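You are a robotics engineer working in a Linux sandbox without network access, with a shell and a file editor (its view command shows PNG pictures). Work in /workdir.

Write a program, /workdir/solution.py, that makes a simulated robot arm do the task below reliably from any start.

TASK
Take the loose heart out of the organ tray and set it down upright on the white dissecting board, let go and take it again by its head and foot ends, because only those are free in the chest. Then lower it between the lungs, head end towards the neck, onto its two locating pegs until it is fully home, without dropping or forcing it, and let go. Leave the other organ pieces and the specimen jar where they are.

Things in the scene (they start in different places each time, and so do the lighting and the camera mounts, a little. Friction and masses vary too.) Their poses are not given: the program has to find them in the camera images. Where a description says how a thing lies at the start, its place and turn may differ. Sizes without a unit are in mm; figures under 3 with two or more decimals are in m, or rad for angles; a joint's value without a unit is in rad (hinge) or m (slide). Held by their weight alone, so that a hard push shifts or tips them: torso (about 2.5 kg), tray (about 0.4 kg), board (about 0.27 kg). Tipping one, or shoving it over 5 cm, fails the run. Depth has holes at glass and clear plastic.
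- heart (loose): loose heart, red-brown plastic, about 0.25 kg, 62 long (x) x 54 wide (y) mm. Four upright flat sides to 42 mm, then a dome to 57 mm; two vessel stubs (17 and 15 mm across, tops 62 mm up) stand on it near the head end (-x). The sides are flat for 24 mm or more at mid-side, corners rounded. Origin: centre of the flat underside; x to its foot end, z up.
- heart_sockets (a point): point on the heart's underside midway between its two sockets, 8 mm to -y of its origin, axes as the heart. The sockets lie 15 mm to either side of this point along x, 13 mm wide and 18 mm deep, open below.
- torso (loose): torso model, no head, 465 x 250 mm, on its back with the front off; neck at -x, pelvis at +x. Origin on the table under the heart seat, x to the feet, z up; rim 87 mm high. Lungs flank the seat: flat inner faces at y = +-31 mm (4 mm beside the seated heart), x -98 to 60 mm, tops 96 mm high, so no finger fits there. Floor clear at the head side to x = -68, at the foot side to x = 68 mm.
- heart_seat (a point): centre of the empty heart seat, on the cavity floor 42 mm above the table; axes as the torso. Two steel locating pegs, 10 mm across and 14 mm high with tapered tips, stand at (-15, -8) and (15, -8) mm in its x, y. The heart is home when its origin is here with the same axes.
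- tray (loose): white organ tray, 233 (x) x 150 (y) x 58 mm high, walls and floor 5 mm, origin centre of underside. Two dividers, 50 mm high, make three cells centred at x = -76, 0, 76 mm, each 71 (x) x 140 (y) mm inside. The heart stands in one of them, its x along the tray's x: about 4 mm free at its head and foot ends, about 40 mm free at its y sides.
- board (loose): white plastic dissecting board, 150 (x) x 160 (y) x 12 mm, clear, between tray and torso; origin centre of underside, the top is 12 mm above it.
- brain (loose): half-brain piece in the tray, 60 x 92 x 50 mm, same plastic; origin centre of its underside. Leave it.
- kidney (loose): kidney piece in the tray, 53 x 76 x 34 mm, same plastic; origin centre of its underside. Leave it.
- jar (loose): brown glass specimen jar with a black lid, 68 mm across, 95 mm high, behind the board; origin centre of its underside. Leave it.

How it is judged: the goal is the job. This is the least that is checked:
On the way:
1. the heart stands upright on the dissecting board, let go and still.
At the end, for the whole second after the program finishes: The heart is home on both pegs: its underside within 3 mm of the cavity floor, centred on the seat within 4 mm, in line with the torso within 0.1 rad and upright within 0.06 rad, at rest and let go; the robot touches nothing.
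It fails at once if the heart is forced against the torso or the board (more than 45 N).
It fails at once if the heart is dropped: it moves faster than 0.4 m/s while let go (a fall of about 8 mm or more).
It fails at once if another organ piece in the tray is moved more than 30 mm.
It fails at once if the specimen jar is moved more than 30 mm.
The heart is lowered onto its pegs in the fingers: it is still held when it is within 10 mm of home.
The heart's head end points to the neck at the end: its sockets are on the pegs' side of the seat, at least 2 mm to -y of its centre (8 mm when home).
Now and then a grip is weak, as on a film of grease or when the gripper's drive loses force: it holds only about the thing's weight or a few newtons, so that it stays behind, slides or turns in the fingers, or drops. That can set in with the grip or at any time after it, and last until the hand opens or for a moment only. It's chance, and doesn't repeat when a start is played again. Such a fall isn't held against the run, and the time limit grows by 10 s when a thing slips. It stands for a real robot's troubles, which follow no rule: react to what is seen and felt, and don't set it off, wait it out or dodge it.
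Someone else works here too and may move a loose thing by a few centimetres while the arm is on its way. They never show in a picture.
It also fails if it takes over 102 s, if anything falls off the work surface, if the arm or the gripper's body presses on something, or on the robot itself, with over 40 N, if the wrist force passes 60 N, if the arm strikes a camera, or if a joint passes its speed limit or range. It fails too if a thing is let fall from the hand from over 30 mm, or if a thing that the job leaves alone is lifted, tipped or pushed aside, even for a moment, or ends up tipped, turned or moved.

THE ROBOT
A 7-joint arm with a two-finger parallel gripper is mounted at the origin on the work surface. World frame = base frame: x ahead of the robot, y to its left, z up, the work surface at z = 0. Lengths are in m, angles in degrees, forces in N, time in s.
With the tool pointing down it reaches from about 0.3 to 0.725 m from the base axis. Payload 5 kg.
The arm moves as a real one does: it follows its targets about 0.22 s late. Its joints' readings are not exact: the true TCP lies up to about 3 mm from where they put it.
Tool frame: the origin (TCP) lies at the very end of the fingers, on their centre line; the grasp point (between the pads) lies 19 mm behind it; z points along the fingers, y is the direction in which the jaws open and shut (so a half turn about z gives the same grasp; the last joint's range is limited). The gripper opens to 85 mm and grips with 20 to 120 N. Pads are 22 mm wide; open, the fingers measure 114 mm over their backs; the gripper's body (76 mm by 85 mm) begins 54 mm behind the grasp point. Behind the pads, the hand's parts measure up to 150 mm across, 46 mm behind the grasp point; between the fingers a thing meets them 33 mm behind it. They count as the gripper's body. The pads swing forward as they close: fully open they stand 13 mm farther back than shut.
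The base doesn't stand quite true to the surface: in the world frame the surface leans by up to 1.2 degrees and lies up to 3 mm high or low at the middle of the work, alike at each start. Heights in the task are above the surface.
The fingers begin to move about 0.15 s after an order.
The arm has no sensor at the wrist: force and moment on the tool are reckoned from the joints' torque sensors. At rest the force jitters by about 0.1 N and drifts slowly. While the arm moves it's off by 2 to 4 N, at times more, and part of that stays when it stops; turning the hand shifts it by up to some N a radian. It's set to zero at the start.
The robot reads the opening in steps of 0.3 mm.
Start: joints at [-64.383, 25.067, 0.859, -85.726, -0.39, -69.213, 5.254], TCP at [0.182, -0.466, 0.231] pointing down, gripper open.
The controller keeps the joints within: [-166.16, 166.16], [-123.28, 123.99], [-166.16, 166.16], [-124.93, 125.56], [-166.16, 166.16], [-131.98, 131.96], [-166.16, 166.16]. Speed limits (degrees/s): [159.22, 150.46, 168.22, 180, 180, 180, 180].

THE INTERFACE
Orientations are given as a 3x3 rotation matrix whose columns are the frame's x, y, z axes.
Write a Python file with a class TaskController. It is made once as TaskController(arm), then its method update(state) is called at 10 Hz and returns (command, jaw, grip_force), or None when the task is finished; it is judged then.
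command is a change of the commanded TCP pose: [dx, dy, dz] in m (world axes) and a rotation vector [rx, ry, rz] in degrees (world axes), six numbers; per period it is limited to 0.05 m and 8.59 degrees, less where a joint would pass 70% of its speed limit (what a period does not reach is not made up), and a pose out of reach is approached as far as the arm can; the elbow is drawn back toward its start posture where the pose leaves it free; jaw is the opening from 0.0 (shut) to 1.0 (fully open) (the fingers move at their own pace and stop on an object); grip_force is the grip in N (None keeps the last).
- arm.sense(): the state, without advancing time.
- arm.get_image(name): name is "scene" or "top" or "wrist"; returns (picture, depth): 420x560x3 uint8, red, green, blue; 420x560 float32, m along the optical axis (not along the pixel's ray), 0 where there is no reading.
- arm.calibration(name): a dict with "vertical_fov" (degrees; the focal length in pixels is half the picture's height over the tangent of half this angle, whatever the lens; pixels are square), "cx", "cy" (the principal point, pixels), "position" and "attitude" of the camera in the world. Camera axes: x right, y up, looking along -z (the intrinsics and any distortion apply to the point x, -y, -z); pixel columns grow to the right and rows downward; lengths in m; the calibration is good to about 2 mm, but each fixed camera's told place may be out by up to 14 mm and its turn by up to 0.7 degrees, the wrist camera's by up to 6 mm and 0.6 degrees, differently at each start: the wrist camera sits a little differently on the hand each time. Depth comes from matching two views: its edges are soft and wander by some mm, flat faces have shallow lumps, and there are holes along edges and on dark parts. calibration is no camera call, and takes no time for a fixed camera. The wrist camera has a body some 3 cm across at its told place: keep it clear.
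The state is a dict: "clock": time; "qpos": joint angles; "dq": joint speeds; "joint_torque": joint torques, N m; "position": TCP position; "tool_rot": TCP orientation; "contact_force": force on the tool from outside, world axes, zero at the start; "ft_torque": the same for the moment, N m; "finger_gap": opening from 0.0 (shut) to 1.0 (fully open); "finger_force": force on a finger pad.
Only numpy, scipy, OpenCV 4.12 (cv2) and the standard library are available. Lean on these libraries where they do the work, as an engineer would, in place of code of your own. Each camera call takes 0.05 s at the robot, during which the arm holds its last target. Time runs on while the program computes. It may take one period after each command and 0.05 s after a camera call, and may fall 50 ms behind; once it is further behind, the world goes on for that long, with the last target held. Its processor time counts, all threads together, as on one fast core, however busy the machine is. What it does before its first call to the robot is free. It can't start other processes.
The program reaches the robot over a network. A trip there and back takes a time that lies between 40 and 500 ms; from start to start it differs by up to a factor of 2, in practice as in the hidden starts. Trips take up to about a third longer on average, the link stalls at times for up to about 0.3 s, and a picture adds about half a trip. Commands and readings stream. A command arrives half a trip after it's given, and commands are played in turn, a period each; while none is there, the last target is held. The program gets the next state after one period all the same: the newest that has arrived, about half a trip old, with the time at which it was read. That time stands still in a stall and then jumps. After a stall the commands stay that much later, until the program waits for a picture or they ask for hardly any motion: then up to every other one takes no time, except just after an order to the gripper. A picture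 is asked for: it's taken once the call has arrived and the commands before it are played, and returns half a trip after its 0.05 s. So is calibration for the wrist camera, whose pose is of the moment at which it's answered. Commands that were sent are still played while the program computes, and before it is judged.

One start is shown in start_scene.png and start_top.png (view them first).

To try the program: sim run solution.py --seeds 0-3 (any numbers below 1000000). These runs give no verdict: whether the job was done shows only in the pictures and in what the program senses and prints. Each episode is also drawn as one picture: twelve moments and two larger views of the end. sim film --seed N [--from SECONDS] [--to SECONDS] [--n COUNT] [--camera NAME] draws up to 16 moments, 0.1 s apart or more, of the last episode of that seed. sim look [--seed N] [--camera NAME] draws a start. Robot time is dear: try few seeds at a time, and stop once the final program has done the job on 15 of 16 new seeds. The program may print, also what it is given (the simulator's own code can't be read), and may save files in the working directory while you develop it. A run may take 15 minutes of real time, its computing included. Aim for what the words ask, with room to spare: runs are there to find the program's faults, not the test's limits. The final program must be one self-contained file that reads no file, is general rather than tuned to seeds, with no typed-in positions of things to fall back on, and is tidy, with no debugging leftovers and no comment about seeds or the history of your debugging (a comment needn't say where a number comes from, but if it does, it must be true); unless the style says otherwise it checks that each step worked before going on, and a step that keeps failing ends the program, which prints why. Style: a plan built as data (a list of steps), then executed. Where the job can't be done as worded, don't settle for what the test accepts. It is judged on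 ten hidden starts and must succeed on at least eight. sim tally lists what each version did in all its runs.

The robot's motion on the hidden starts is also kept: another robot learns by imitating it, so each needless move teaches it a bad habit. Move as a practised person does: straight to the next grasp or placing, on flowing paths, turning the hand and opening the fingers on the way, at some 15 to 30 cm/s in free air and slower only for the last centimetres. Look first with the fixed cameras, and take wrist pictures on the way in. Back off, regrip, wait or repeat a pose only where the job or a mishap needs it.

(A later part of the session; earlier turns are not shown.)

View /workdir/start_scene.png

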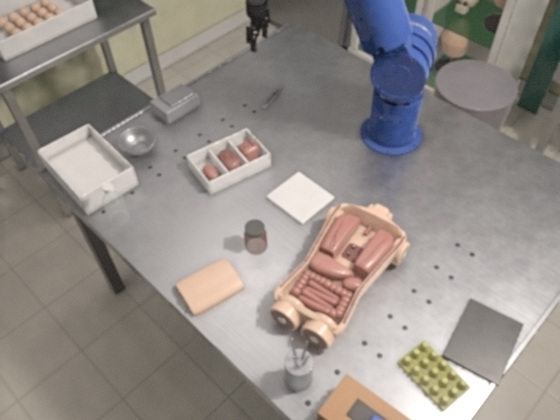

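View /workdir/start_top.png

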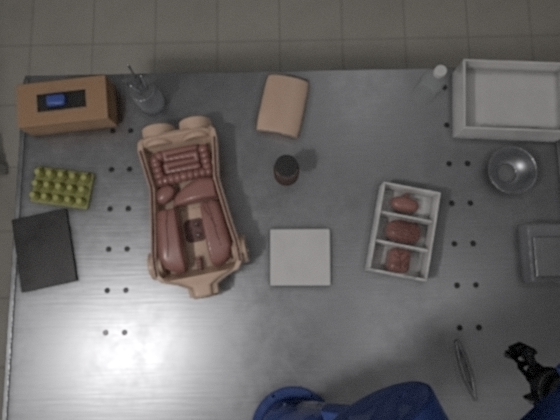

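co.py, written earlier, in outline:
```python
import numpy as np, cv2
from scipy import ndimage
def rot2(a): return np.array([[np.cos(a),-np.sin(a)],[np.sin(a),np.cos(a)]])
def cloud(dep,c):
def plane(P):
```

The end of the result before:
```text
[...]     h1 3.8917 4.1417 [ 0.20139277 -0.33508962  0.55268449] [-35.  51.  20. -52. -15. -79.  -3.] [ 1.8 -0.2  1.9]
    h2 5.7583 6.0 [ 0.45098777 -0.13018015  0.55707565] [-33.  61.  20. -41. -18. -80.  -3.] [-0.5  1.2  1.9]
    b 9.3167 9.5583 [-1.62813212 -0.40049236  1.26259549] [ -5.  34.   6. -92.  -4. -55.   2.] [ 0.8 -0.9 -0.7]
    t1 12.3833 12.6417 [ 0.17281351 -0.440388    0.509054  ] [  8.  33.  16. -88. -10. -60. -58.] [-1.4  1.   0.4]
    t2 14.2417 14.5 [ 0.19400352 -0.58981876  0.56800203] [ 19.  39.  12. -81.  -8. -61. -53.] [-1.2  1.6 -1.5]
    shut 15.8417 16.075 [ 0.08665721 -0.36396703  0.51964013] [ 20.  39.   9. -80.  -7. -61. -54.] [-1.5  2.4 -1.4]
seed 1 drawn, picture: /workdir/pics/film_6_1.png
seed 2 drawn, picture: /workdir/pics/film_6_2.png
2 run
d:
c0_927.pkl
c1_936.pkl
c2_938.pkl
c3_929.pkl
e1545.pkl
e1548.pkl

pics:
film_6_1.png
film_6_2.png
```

```bash
cd /workdir; cat > v2.py <<'E'
import pickle,glob,numpy as np,cv2,sys
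from co import cloud
for j,fn in enumerate(sorted(glob.glob('d/e*.pkl'))):
    log,pics=pickle.load(open(fn,'rb')); t=[]
    for tag,im,dep,c,st in pics:
        P=cloud(dep,c)
        z=cv2.applyColorMap(np.clip((P[...,2]+.01)/.12*255,0,255).astype('u1'),cv2.COLORMAP_TURBO); z[dep==0]=0
        t.append(np.vstack([im[...,::-1],z])); print(tag,dep[dep>0].min(),st['tool_rot'].T@(c['position']-st['position']),st['finger_gap'])
    cv2.imwrite('a%d.png'%j,np.vstack([np.hstack(t[:3]),np.hstack(t[3:])]))
for st,p,R in log[:60]: print(round(st['clock'],2),(p*1e3).round(1),(st['position']*1e3).round(1),st['contact_force'].round(1))
E
python3 v2.py
```

View /workdir/a0.png

View /workdir/a1.png

View /workdir/pics/film_6_2.png

```text
h1 0.072605744 [ 0.07993146  0.01598633 -0.14224822] 1.001592505854801
h2 0.0724488 [ 0.08001241  0.01616207 -0.14220087] 1.001592505854801
b 0.07235646 [ 0.07987996  0.01573868 -0.14237817] 1.001592505854801
t1 0.072993815 [ 0.08012072  0.01665753 -0.14208629] 0.728430913348946
t2 0.072508514 [ 0.08011397  0.01653509 -0.14384134] 0.728430913348946
shut 0.07284016 [ 0.0801528   0.01623593 -0.14237701] 0.0
h1 0.07533791 [ 0.07998562  0.01641836 -0.14232101] 1.001592505854801
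h2 0.07535002 [ 0.07988825  0.01672147 -0.14246161] 1.001592505854801
b 0.0749639 [ 0.08150429  0.01617449 -0.14346627] 1.001592505854801
t1 0.07503725 [ 0.07996679  0.01622136 -0.14227217] 0.728430913348946
t2 0.07520523 [ 0.0801233   0.01615924 -0.14229811] 0.728430913348946
shut 0.07551252 [ 0.08004908  0.01622165 -0.14231162] 0.0
0.0 [ 183.6 -464.9  230.4] [ 181.6 -465.5  230.8] [0. 0. 0.]
0.98 [ 189.8 -463.   229.1] [ 181.6 -465.5  230.8] [-0. -0.  0.]
1.09 [ 200.1 -460.   227.1] [ 181.6 -465.5  230.8] [-0.  -0.   0.1]
1.19 [ 214.  -455.9  224.4] [ 181.6 -465.5  230.8] [ 0.  -0.1  0.1]
1.29 [ 231.5 -450.7  220.9] [ 182.3 -465.2  230.8] [-0.3 -0.1 -0. ]
1.39 [ 252.2 -444.6  216.8] [ 186.8 -463.6  230.7] [-0.4  0.1 -0.1]
1.49 [ 275.6 -437.7  212.2] [ 197.4 -462.2  230.5] [-0.4 -1.4 -0.8]
1.6 [ 301.2 -430.1  207.2] [ 214.  -458.7  229.7] [-0.6 -1.3  0.7]
1.68 [ 328.5 -422.   201.8] [ 228.3 -454.6  227. ] [-1.9 -1.8  0.2]
1.8 [ 357.1 -413.6  196.1] [ 250.  -446.5  219.8] [-2.  -1.9 -0.7]
1.89 [ 386.2 -405.   190.4] [ 268.7 -438.   212.9] [-0.9 -0.7 -1. ]
1.98 [ 415.3 -396.4  184.6] [ 290.5 -430.8  207.7] [ 0.5 -0.  -0.5]
2.1 [ 443.9 -388.   179. ] [ 320.7 -422.5  202.4] [-1.2 -1.1 -0.8]
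2.19 [ 471.2 -379.9  173.6] [ 345.8 -415.9  197.8] [-1.5 -1.   1.3]
2.3 [ 496.8 -372.3  168.6] [ 377.  -408.3  192. ] [-2.1  0.4  1.1]
2.39 [ 520.2 -365.4  163.9] [ 403.4 -401.3  187.1] [ 0.3 -0.7  0.7]
2.5 [ 540.9 -359.3  159.9] [ 433.9 -392.   181.1] [-0.3 -0.2 -2.3]
2.6 [ 558.4 -354.1  156.4] [ 461.5 -383.5  175.7] [-0.4  0.2 -0. ]
2.7 [ 572.4 -350.   153.6] [ 487.8 -375.4  170.4] [ 0.2 -0.8  1.8]
2.79 [ 582.6 -347.   151.6] [ 510.1 -368.4  165.8] [1.  0.5 1.3]
2.9 [ 588.8 -345.2  150.4] [ 533.7 -360.9  161. ] [-0.4  1.4 -1.4]
2.98 [ 590.8 -344.5  150. ] [ 549.6 -355.8  157.6] [ 0.4  0.5 -2.1]
3.08 [ 590.8 -344.5  150. ] [ 564.4 -351.   154.4] [-0.1 -0.5 -0.7]
3.19 [ 590.8 -344.5  150. ] [ 578.8 -346.2  151. ] [ 0.4 -0.3  0.1]
3.3 [ 590.8 -344.5  150. ] [ 586.9 -343.2  149. ] [ 0.8 -0.1  0.7]
3.38 [ 590.8 -344.5  150. ] [ 589.4 -342.8  148.8] [ 1.2 -0.2  0.8]
3.49 [ 590.8 -344.5  150. ] [ 591.9 -342.5  149.8] [ 1.1 -0.5  0.6]
3.6 [ 590.8 -344.5  150. ] [ 593.1 -342.6  150.9] [ 1.7 -0.3  1.1]
3.7 [ 590.8 -344.5  150. ] [ 592.1 -344.7  151.3] [ 1.8 -0.3  1.1]
3.8 [ 590.8 -344.5  150. ] [ 591.  -345.5  151.1] [1.7 0.1 1.6]
3.89 [ 592.7 -345.1  147. ] [ 590.8 -345.6  150.8] [1.7 0.2 1.7]
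4.37 [ 598.1 -346.7  138.7] [ 590.9 -344.9  150.5] [ 2.  -0.1  2.2]
4.46 [ 605.8 -348.9  126.7] [ 591.  -344.8  150.5] [2.1 0.1 2.5]
4.57 [ 614.3 -351.4  113.3] [ 591.6 -345.1  150.1] [1.9 0.5 3.1]
4.67 [ 622.  -353.7  101.3] [ 594.1 -345.5  147.4] [1.3 0.3 3.2]
4.76 [ 627.3 -355.3   93. ] [ 598.  -346.2  141.3] [1.7 1.3 2.3]
4.85 [ 629.2 -355.8   90. ] [ 602.3 -350.3  132.2] [2.  0.9 2.2]
4.94 [ 629.2 -355.8   90. ] [ 608.2 -354.2  120.7] [ 1.5 -0.1  1.9]
5.04 [ 629.2 -355.8   90. ] [ 615.  -355.7  108. ] [0.8 1.3 0.4]
5.15 [ 629.2 -355.8   90. ] [ 621.5 -356.3   96.7] [1.  0.5 0.3]
5.26 [ 629.2 -355.8   90. ] [ 625.4 -355.9   90.9] [0.2 0.4 0.5]
5.36 [ 629.2 -355.8   90. ] [ 627.5 -356.    90.5] [-0.7  0.8  1. ]
5.46 [ 629.2 -355.8   90. ] [ 628.8 -356.3   91.8] [-0.8  1.1  0.8]
5.55 [ 629.2 -355.8   90. ] [ 629.7 -356.3   92.6] [-1.1  0.9  0.9]
5.66 [ 629.2 -355.8   90. ] [ 630.3 -355.9   92. ] [-0.9  1.   1.1]
5.76 [ 629.2 -355.8   92.5] [ 630.5 -355.3   91. ] [-0.8  0.6  1.5]
6.21 [ 629.2 -355.8   99.4] [ 629.4 -356.2   90.6] [-0.2  1.4  1.6]
6.33 [ 629.2 -355.8  109.4] [ 629.5 -355.9   90.5] [0.1 1.1 1.5]
6.4 [ 629.2 -355.8  120.6] [ 629.4 -355.8   90.7] [0.  1.1 1.4]
6.52 [ 629.2 -355.8  130.6] [ 628.7 -355.5   92.2] [-0.7  0.7  0.6]
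6.6 [ 629.2 -355.8  137.5] [ 627.7 -355.6   94.7] [-0.7  0.9  0.2]
6.72 [ 629.2 -355.8  140. ] [ 626.2 -356.5  102. ] [ 0.2  1.3 -1.8]
6.82 [ 628.3 -353.2  139.8] [ 626.  -358.3  114. ] [ 0.9  0.9 -0.4]
6.92 [ 625.6 -345.6  139.3] [ 628.  -357.8  127.4] [ 0.3  1.1 -0.5]
7.02 [ 621.2 -333.1  138.5] [ 629.7 -356.5  134.8] [0.  0.6 0.7]
7.12 [ 615.3 -316.3  137.4] [ 630.3 -355.3  138.1] [-0.9  0.8 -0.7]
7.22 [ 608.  -295.6  136. ] [ 629.3 -352.3  140. ] [-1.6  0.1  1.2]
7.32 [ 599.6 -271.8  134.5] [ 627.4 -343.1  138.6] [-1.1  0.1  0.5]
7.41 [ 590.5 -245.8  132.7] [ 623.6 -333.5  138.1] [0.  1.1 0.6]
7.51 [ 580.8 -218.3  130.9] [ 618.5 -319.5  137.9] [-0.8  0.5 -0.8]
```

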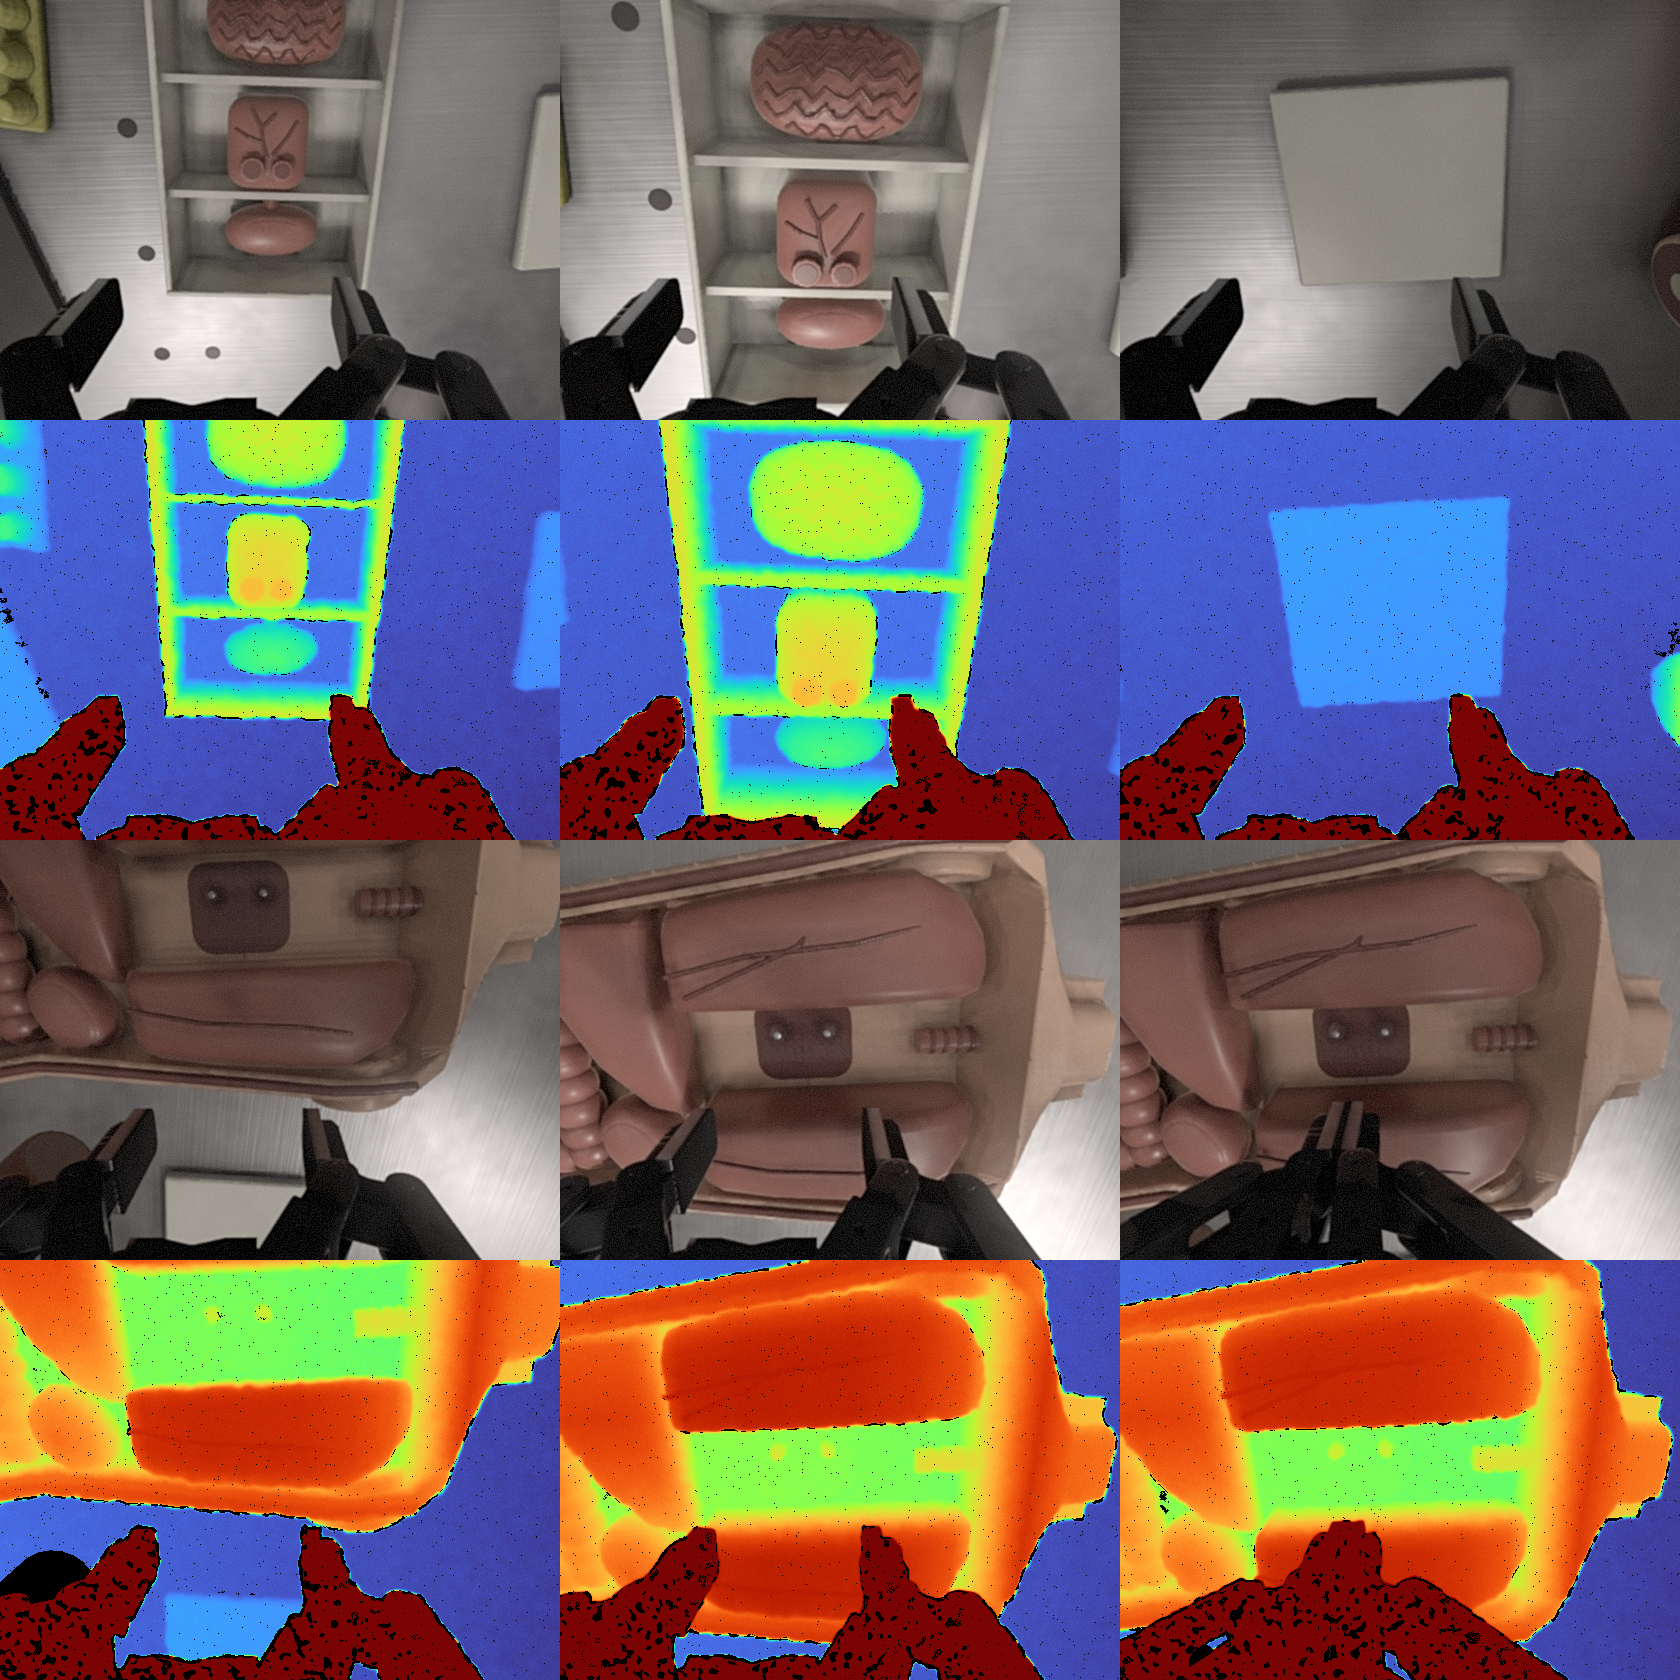

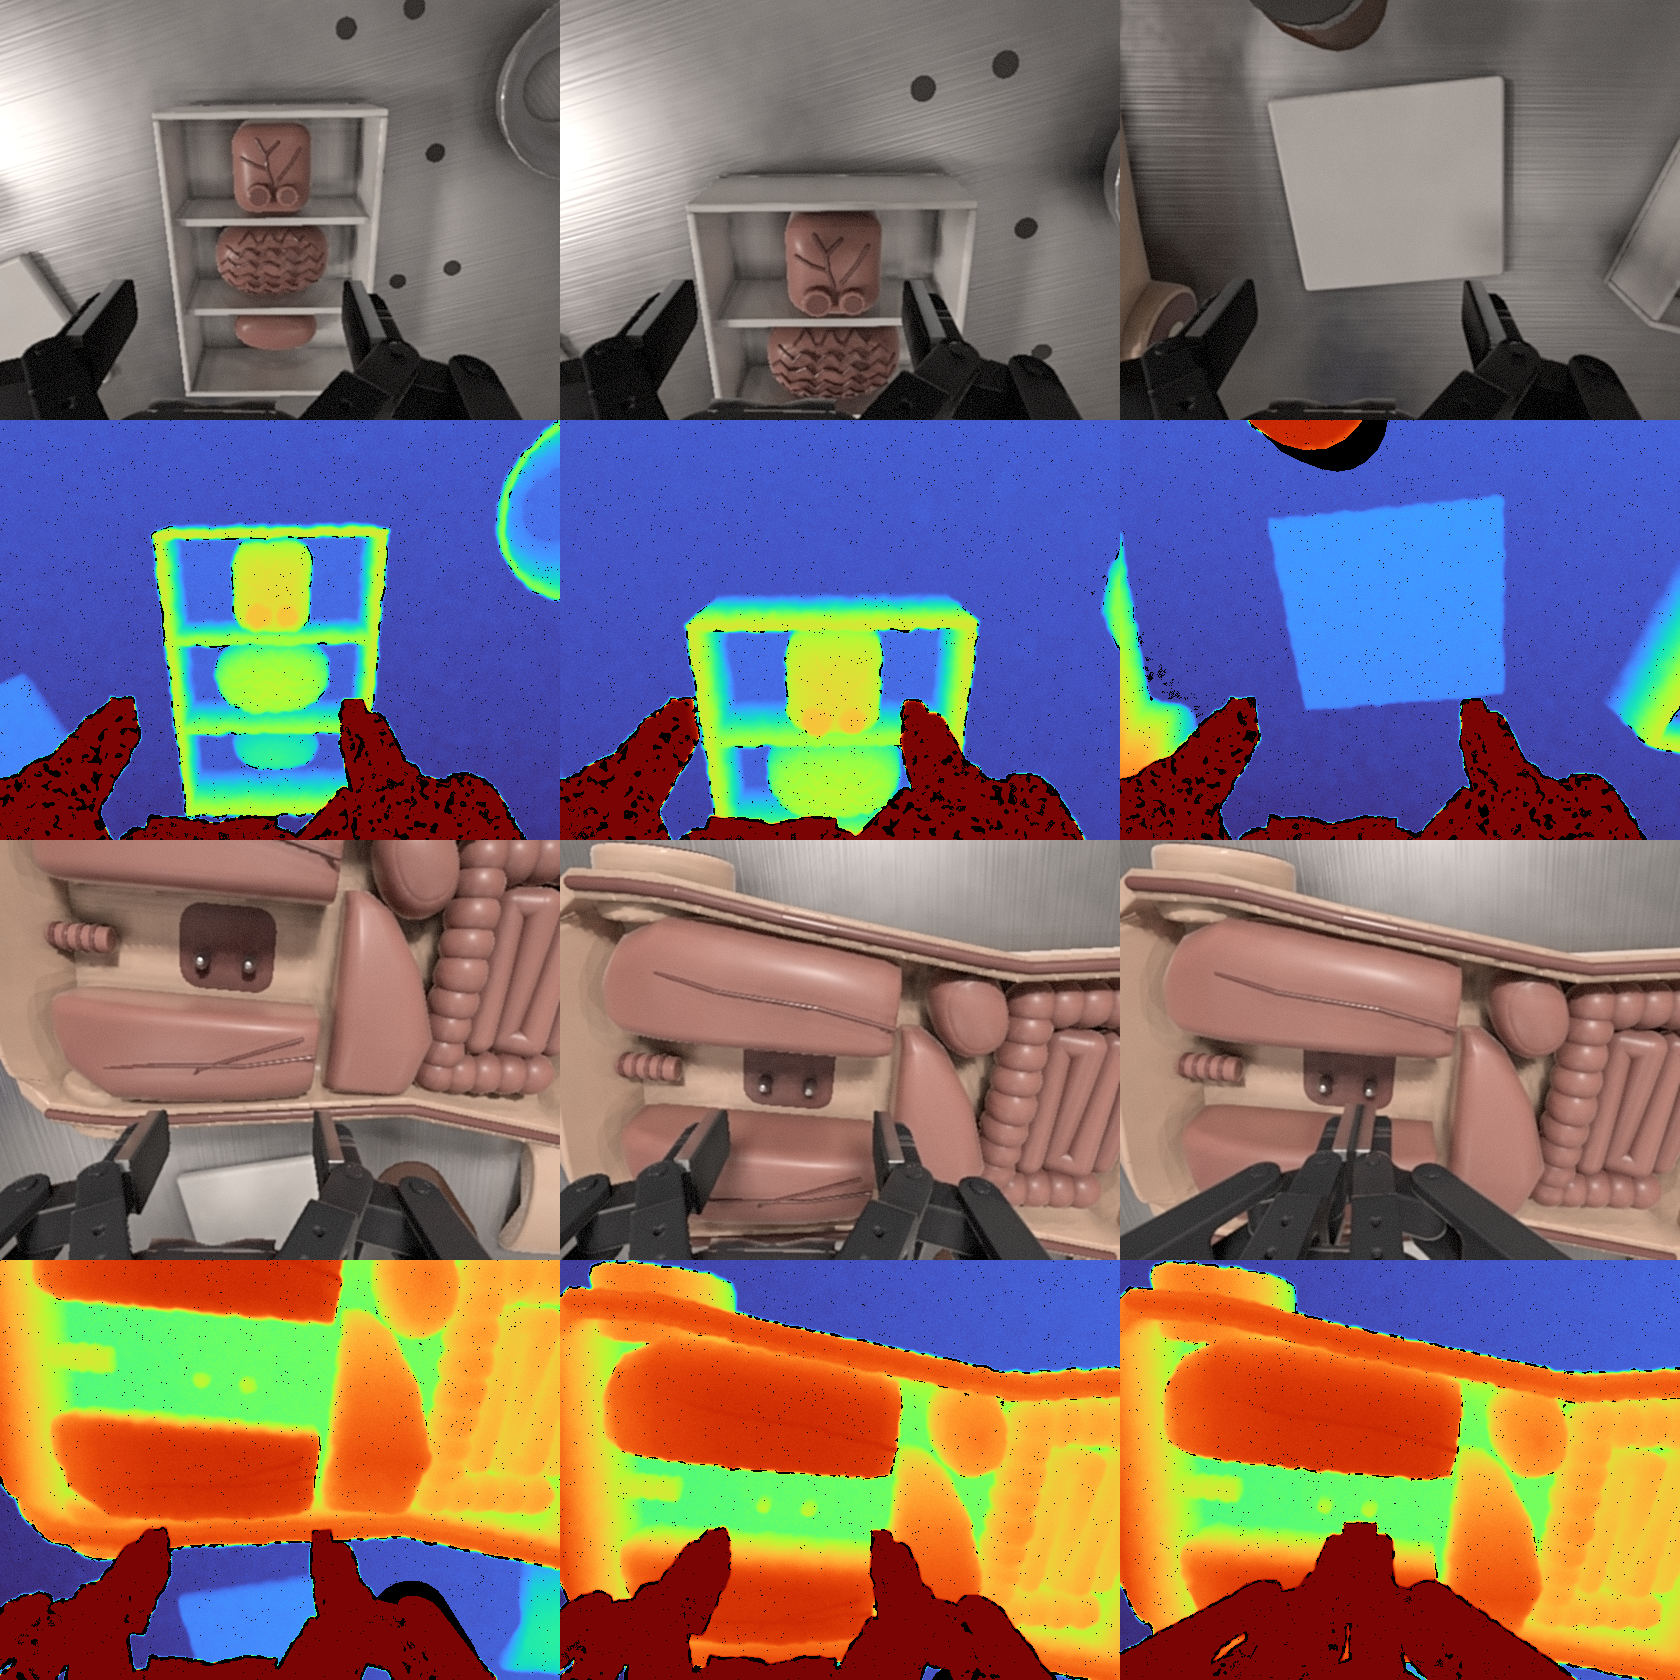

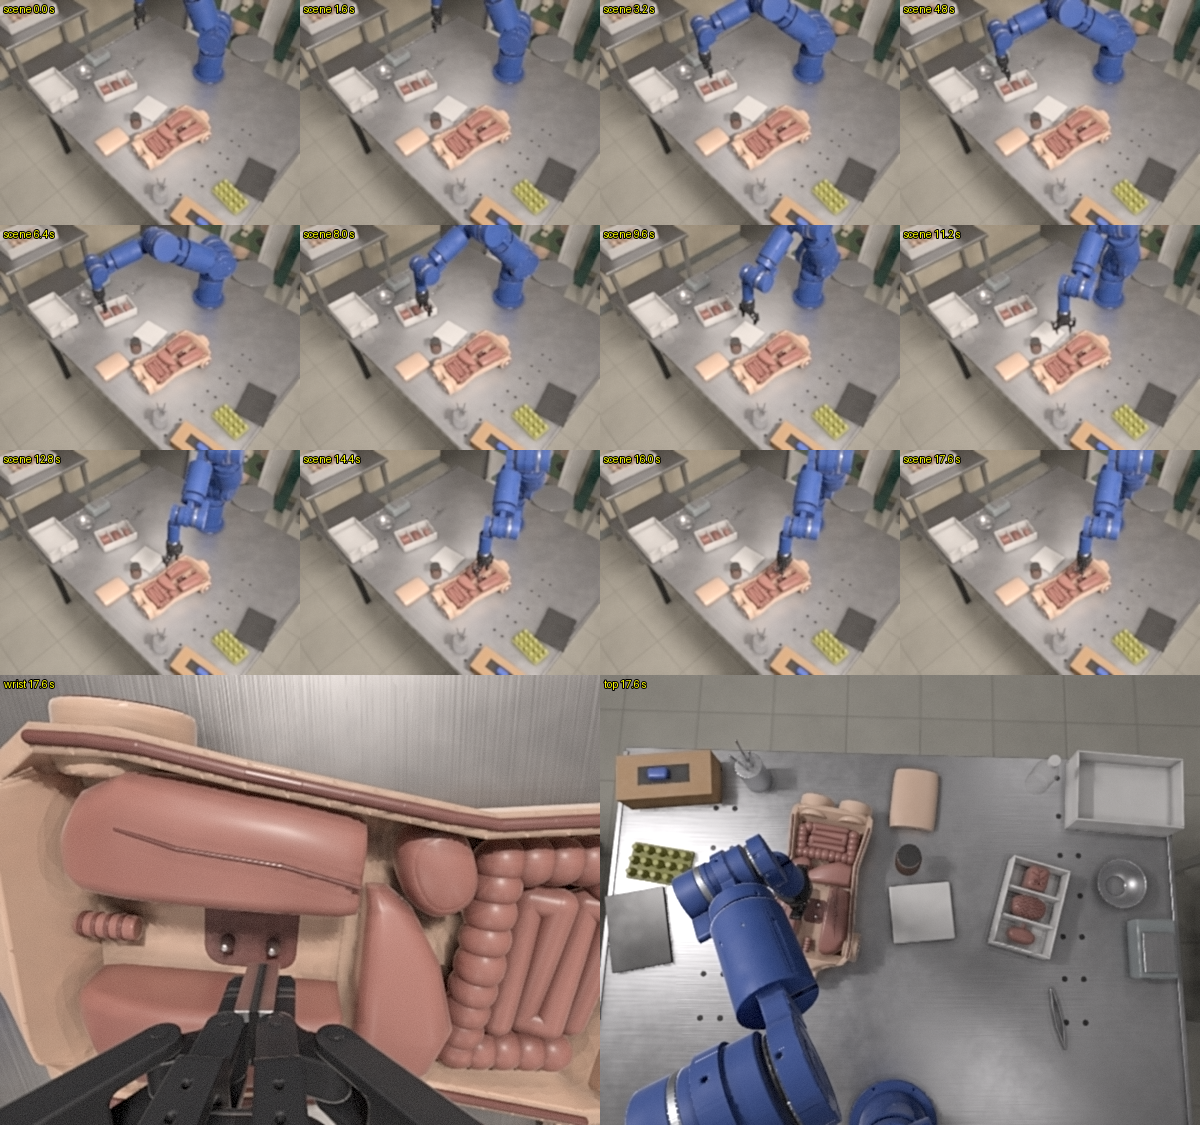

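```bash
cd /workdir; python3 -c "import matplotlib; print(matplotlib.__version__)"; cat > v3.py <<'E'
import pickle,glob,numpy as np,cv2,sys
from co import *
def sc(P,a,b,lo,hi,s=6000,col=None):
    W=int((hi[0]-lo[0])*s);H=int((hi[1]-lo[1])*s); im=np.full((H,W,3),255,'u1')
    for g in np.arange(-.3,.3,.01):
        c=(200,200,200) if abs(g)>1e-6 else (0,0,255)
        cv2.line(im,(int((g-lo[0])*s),0),(int((g-lo[0])*s),H),c);cv2.line(im,(0,int((hi[1]-g)*s)),(W,int((hi[1]-g)*s)),c)
    u=((P[:,a]-lo[0])*s).astype(int);v=((hi[1]-P[:,b])*s).astype(int);k=(u>=0)&(u<W-1)&(v>=0)&(v<H-1)
    for i in (0,1):
      for j in (0,1): im[v[k]+i,u[k]+j]=0 if col is None else col[k]
    return im
if __name__=='__main__':
  rows=[]
  for fn in sorted(glob.glob('d/c*.pkl')):
    d=pickle.load(open(fn,'rb')); im,dep,c=d['wrist']; st=d['st']
    P=(cloud(dep,c)-st['position'])@st['tool_rot']; k=(dep>0)&(P[...,2]<.02)&(P[...,2]>-.06); Q=P[k]
    col=cv2.applyColorMap(np.clip((Q[:,0]+.02)/.04*255,0,255).astype('u1')[:,None],cv2.COLORMAP_TURBO)[:,0]
    rows.append(np.hstack([sc(Q,1,2,(-.07,-.06),(.07,.01),col=col),sc(Q[Q[:,1]<0],0,2,(-.03,-.06),(.03,.01)),sc(Q[Q[:,1]>0],0,2,(-.03,-.06),(.03,.01))]))
  cv2.imwrite('a.png',np.vstack(rows))
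  rows=[]
  for fn in sorted(glob.glob('d/e*.pkl')):
    log,pics=pickle.load(open(fn,'rb'))
    for tag,im,dep,c,st in pics[:2]:
        P=cloud(dep,c); f=im.astype(float); red=(f[...,0]-f[...,1])/(f.sum(-1)+10)
        tp=pics[1][4]; R=tp['tool_rot']*[1,-1,-1]; L=(P-tp['position']*[1,1,0])@R
        k=(red>.06)&(dep>0)&(abs(L[...,0])<.055)&(abs(L[...,1])<.05)
        Q=L[k]; col=cv2.applyColorMap(np.clip((Q[:,2]-.04)/.035*255,0,255).astype('u1')[:,None],cv2.COLORMAP_TURBO)[:,0]
        rows.append(np.hstack([sc(Q,0,1,(-.05,-.045),(.05,.045),5000,col=col),sc(Q,0,2,(-.05,-.005),(.05,.085),5000),sc(Q,1,2,(-.05,-.005),(.05,.085),5000)]))
  cv2.imwrite('b.png',np.vstack([r[:449] for r in rows]))
E
python3 v3.py
```

View /workdir/a.png

View /workdir/b.png

```text
Traceback (most recent call last):
  File "<string>", line 1, in <module>
    import matplotlib; print(matplotlib.__version__)
    ^^^^^^^^^^^^^^^^^
ModuleNotFoundError: No module named 'matplotlib'
```

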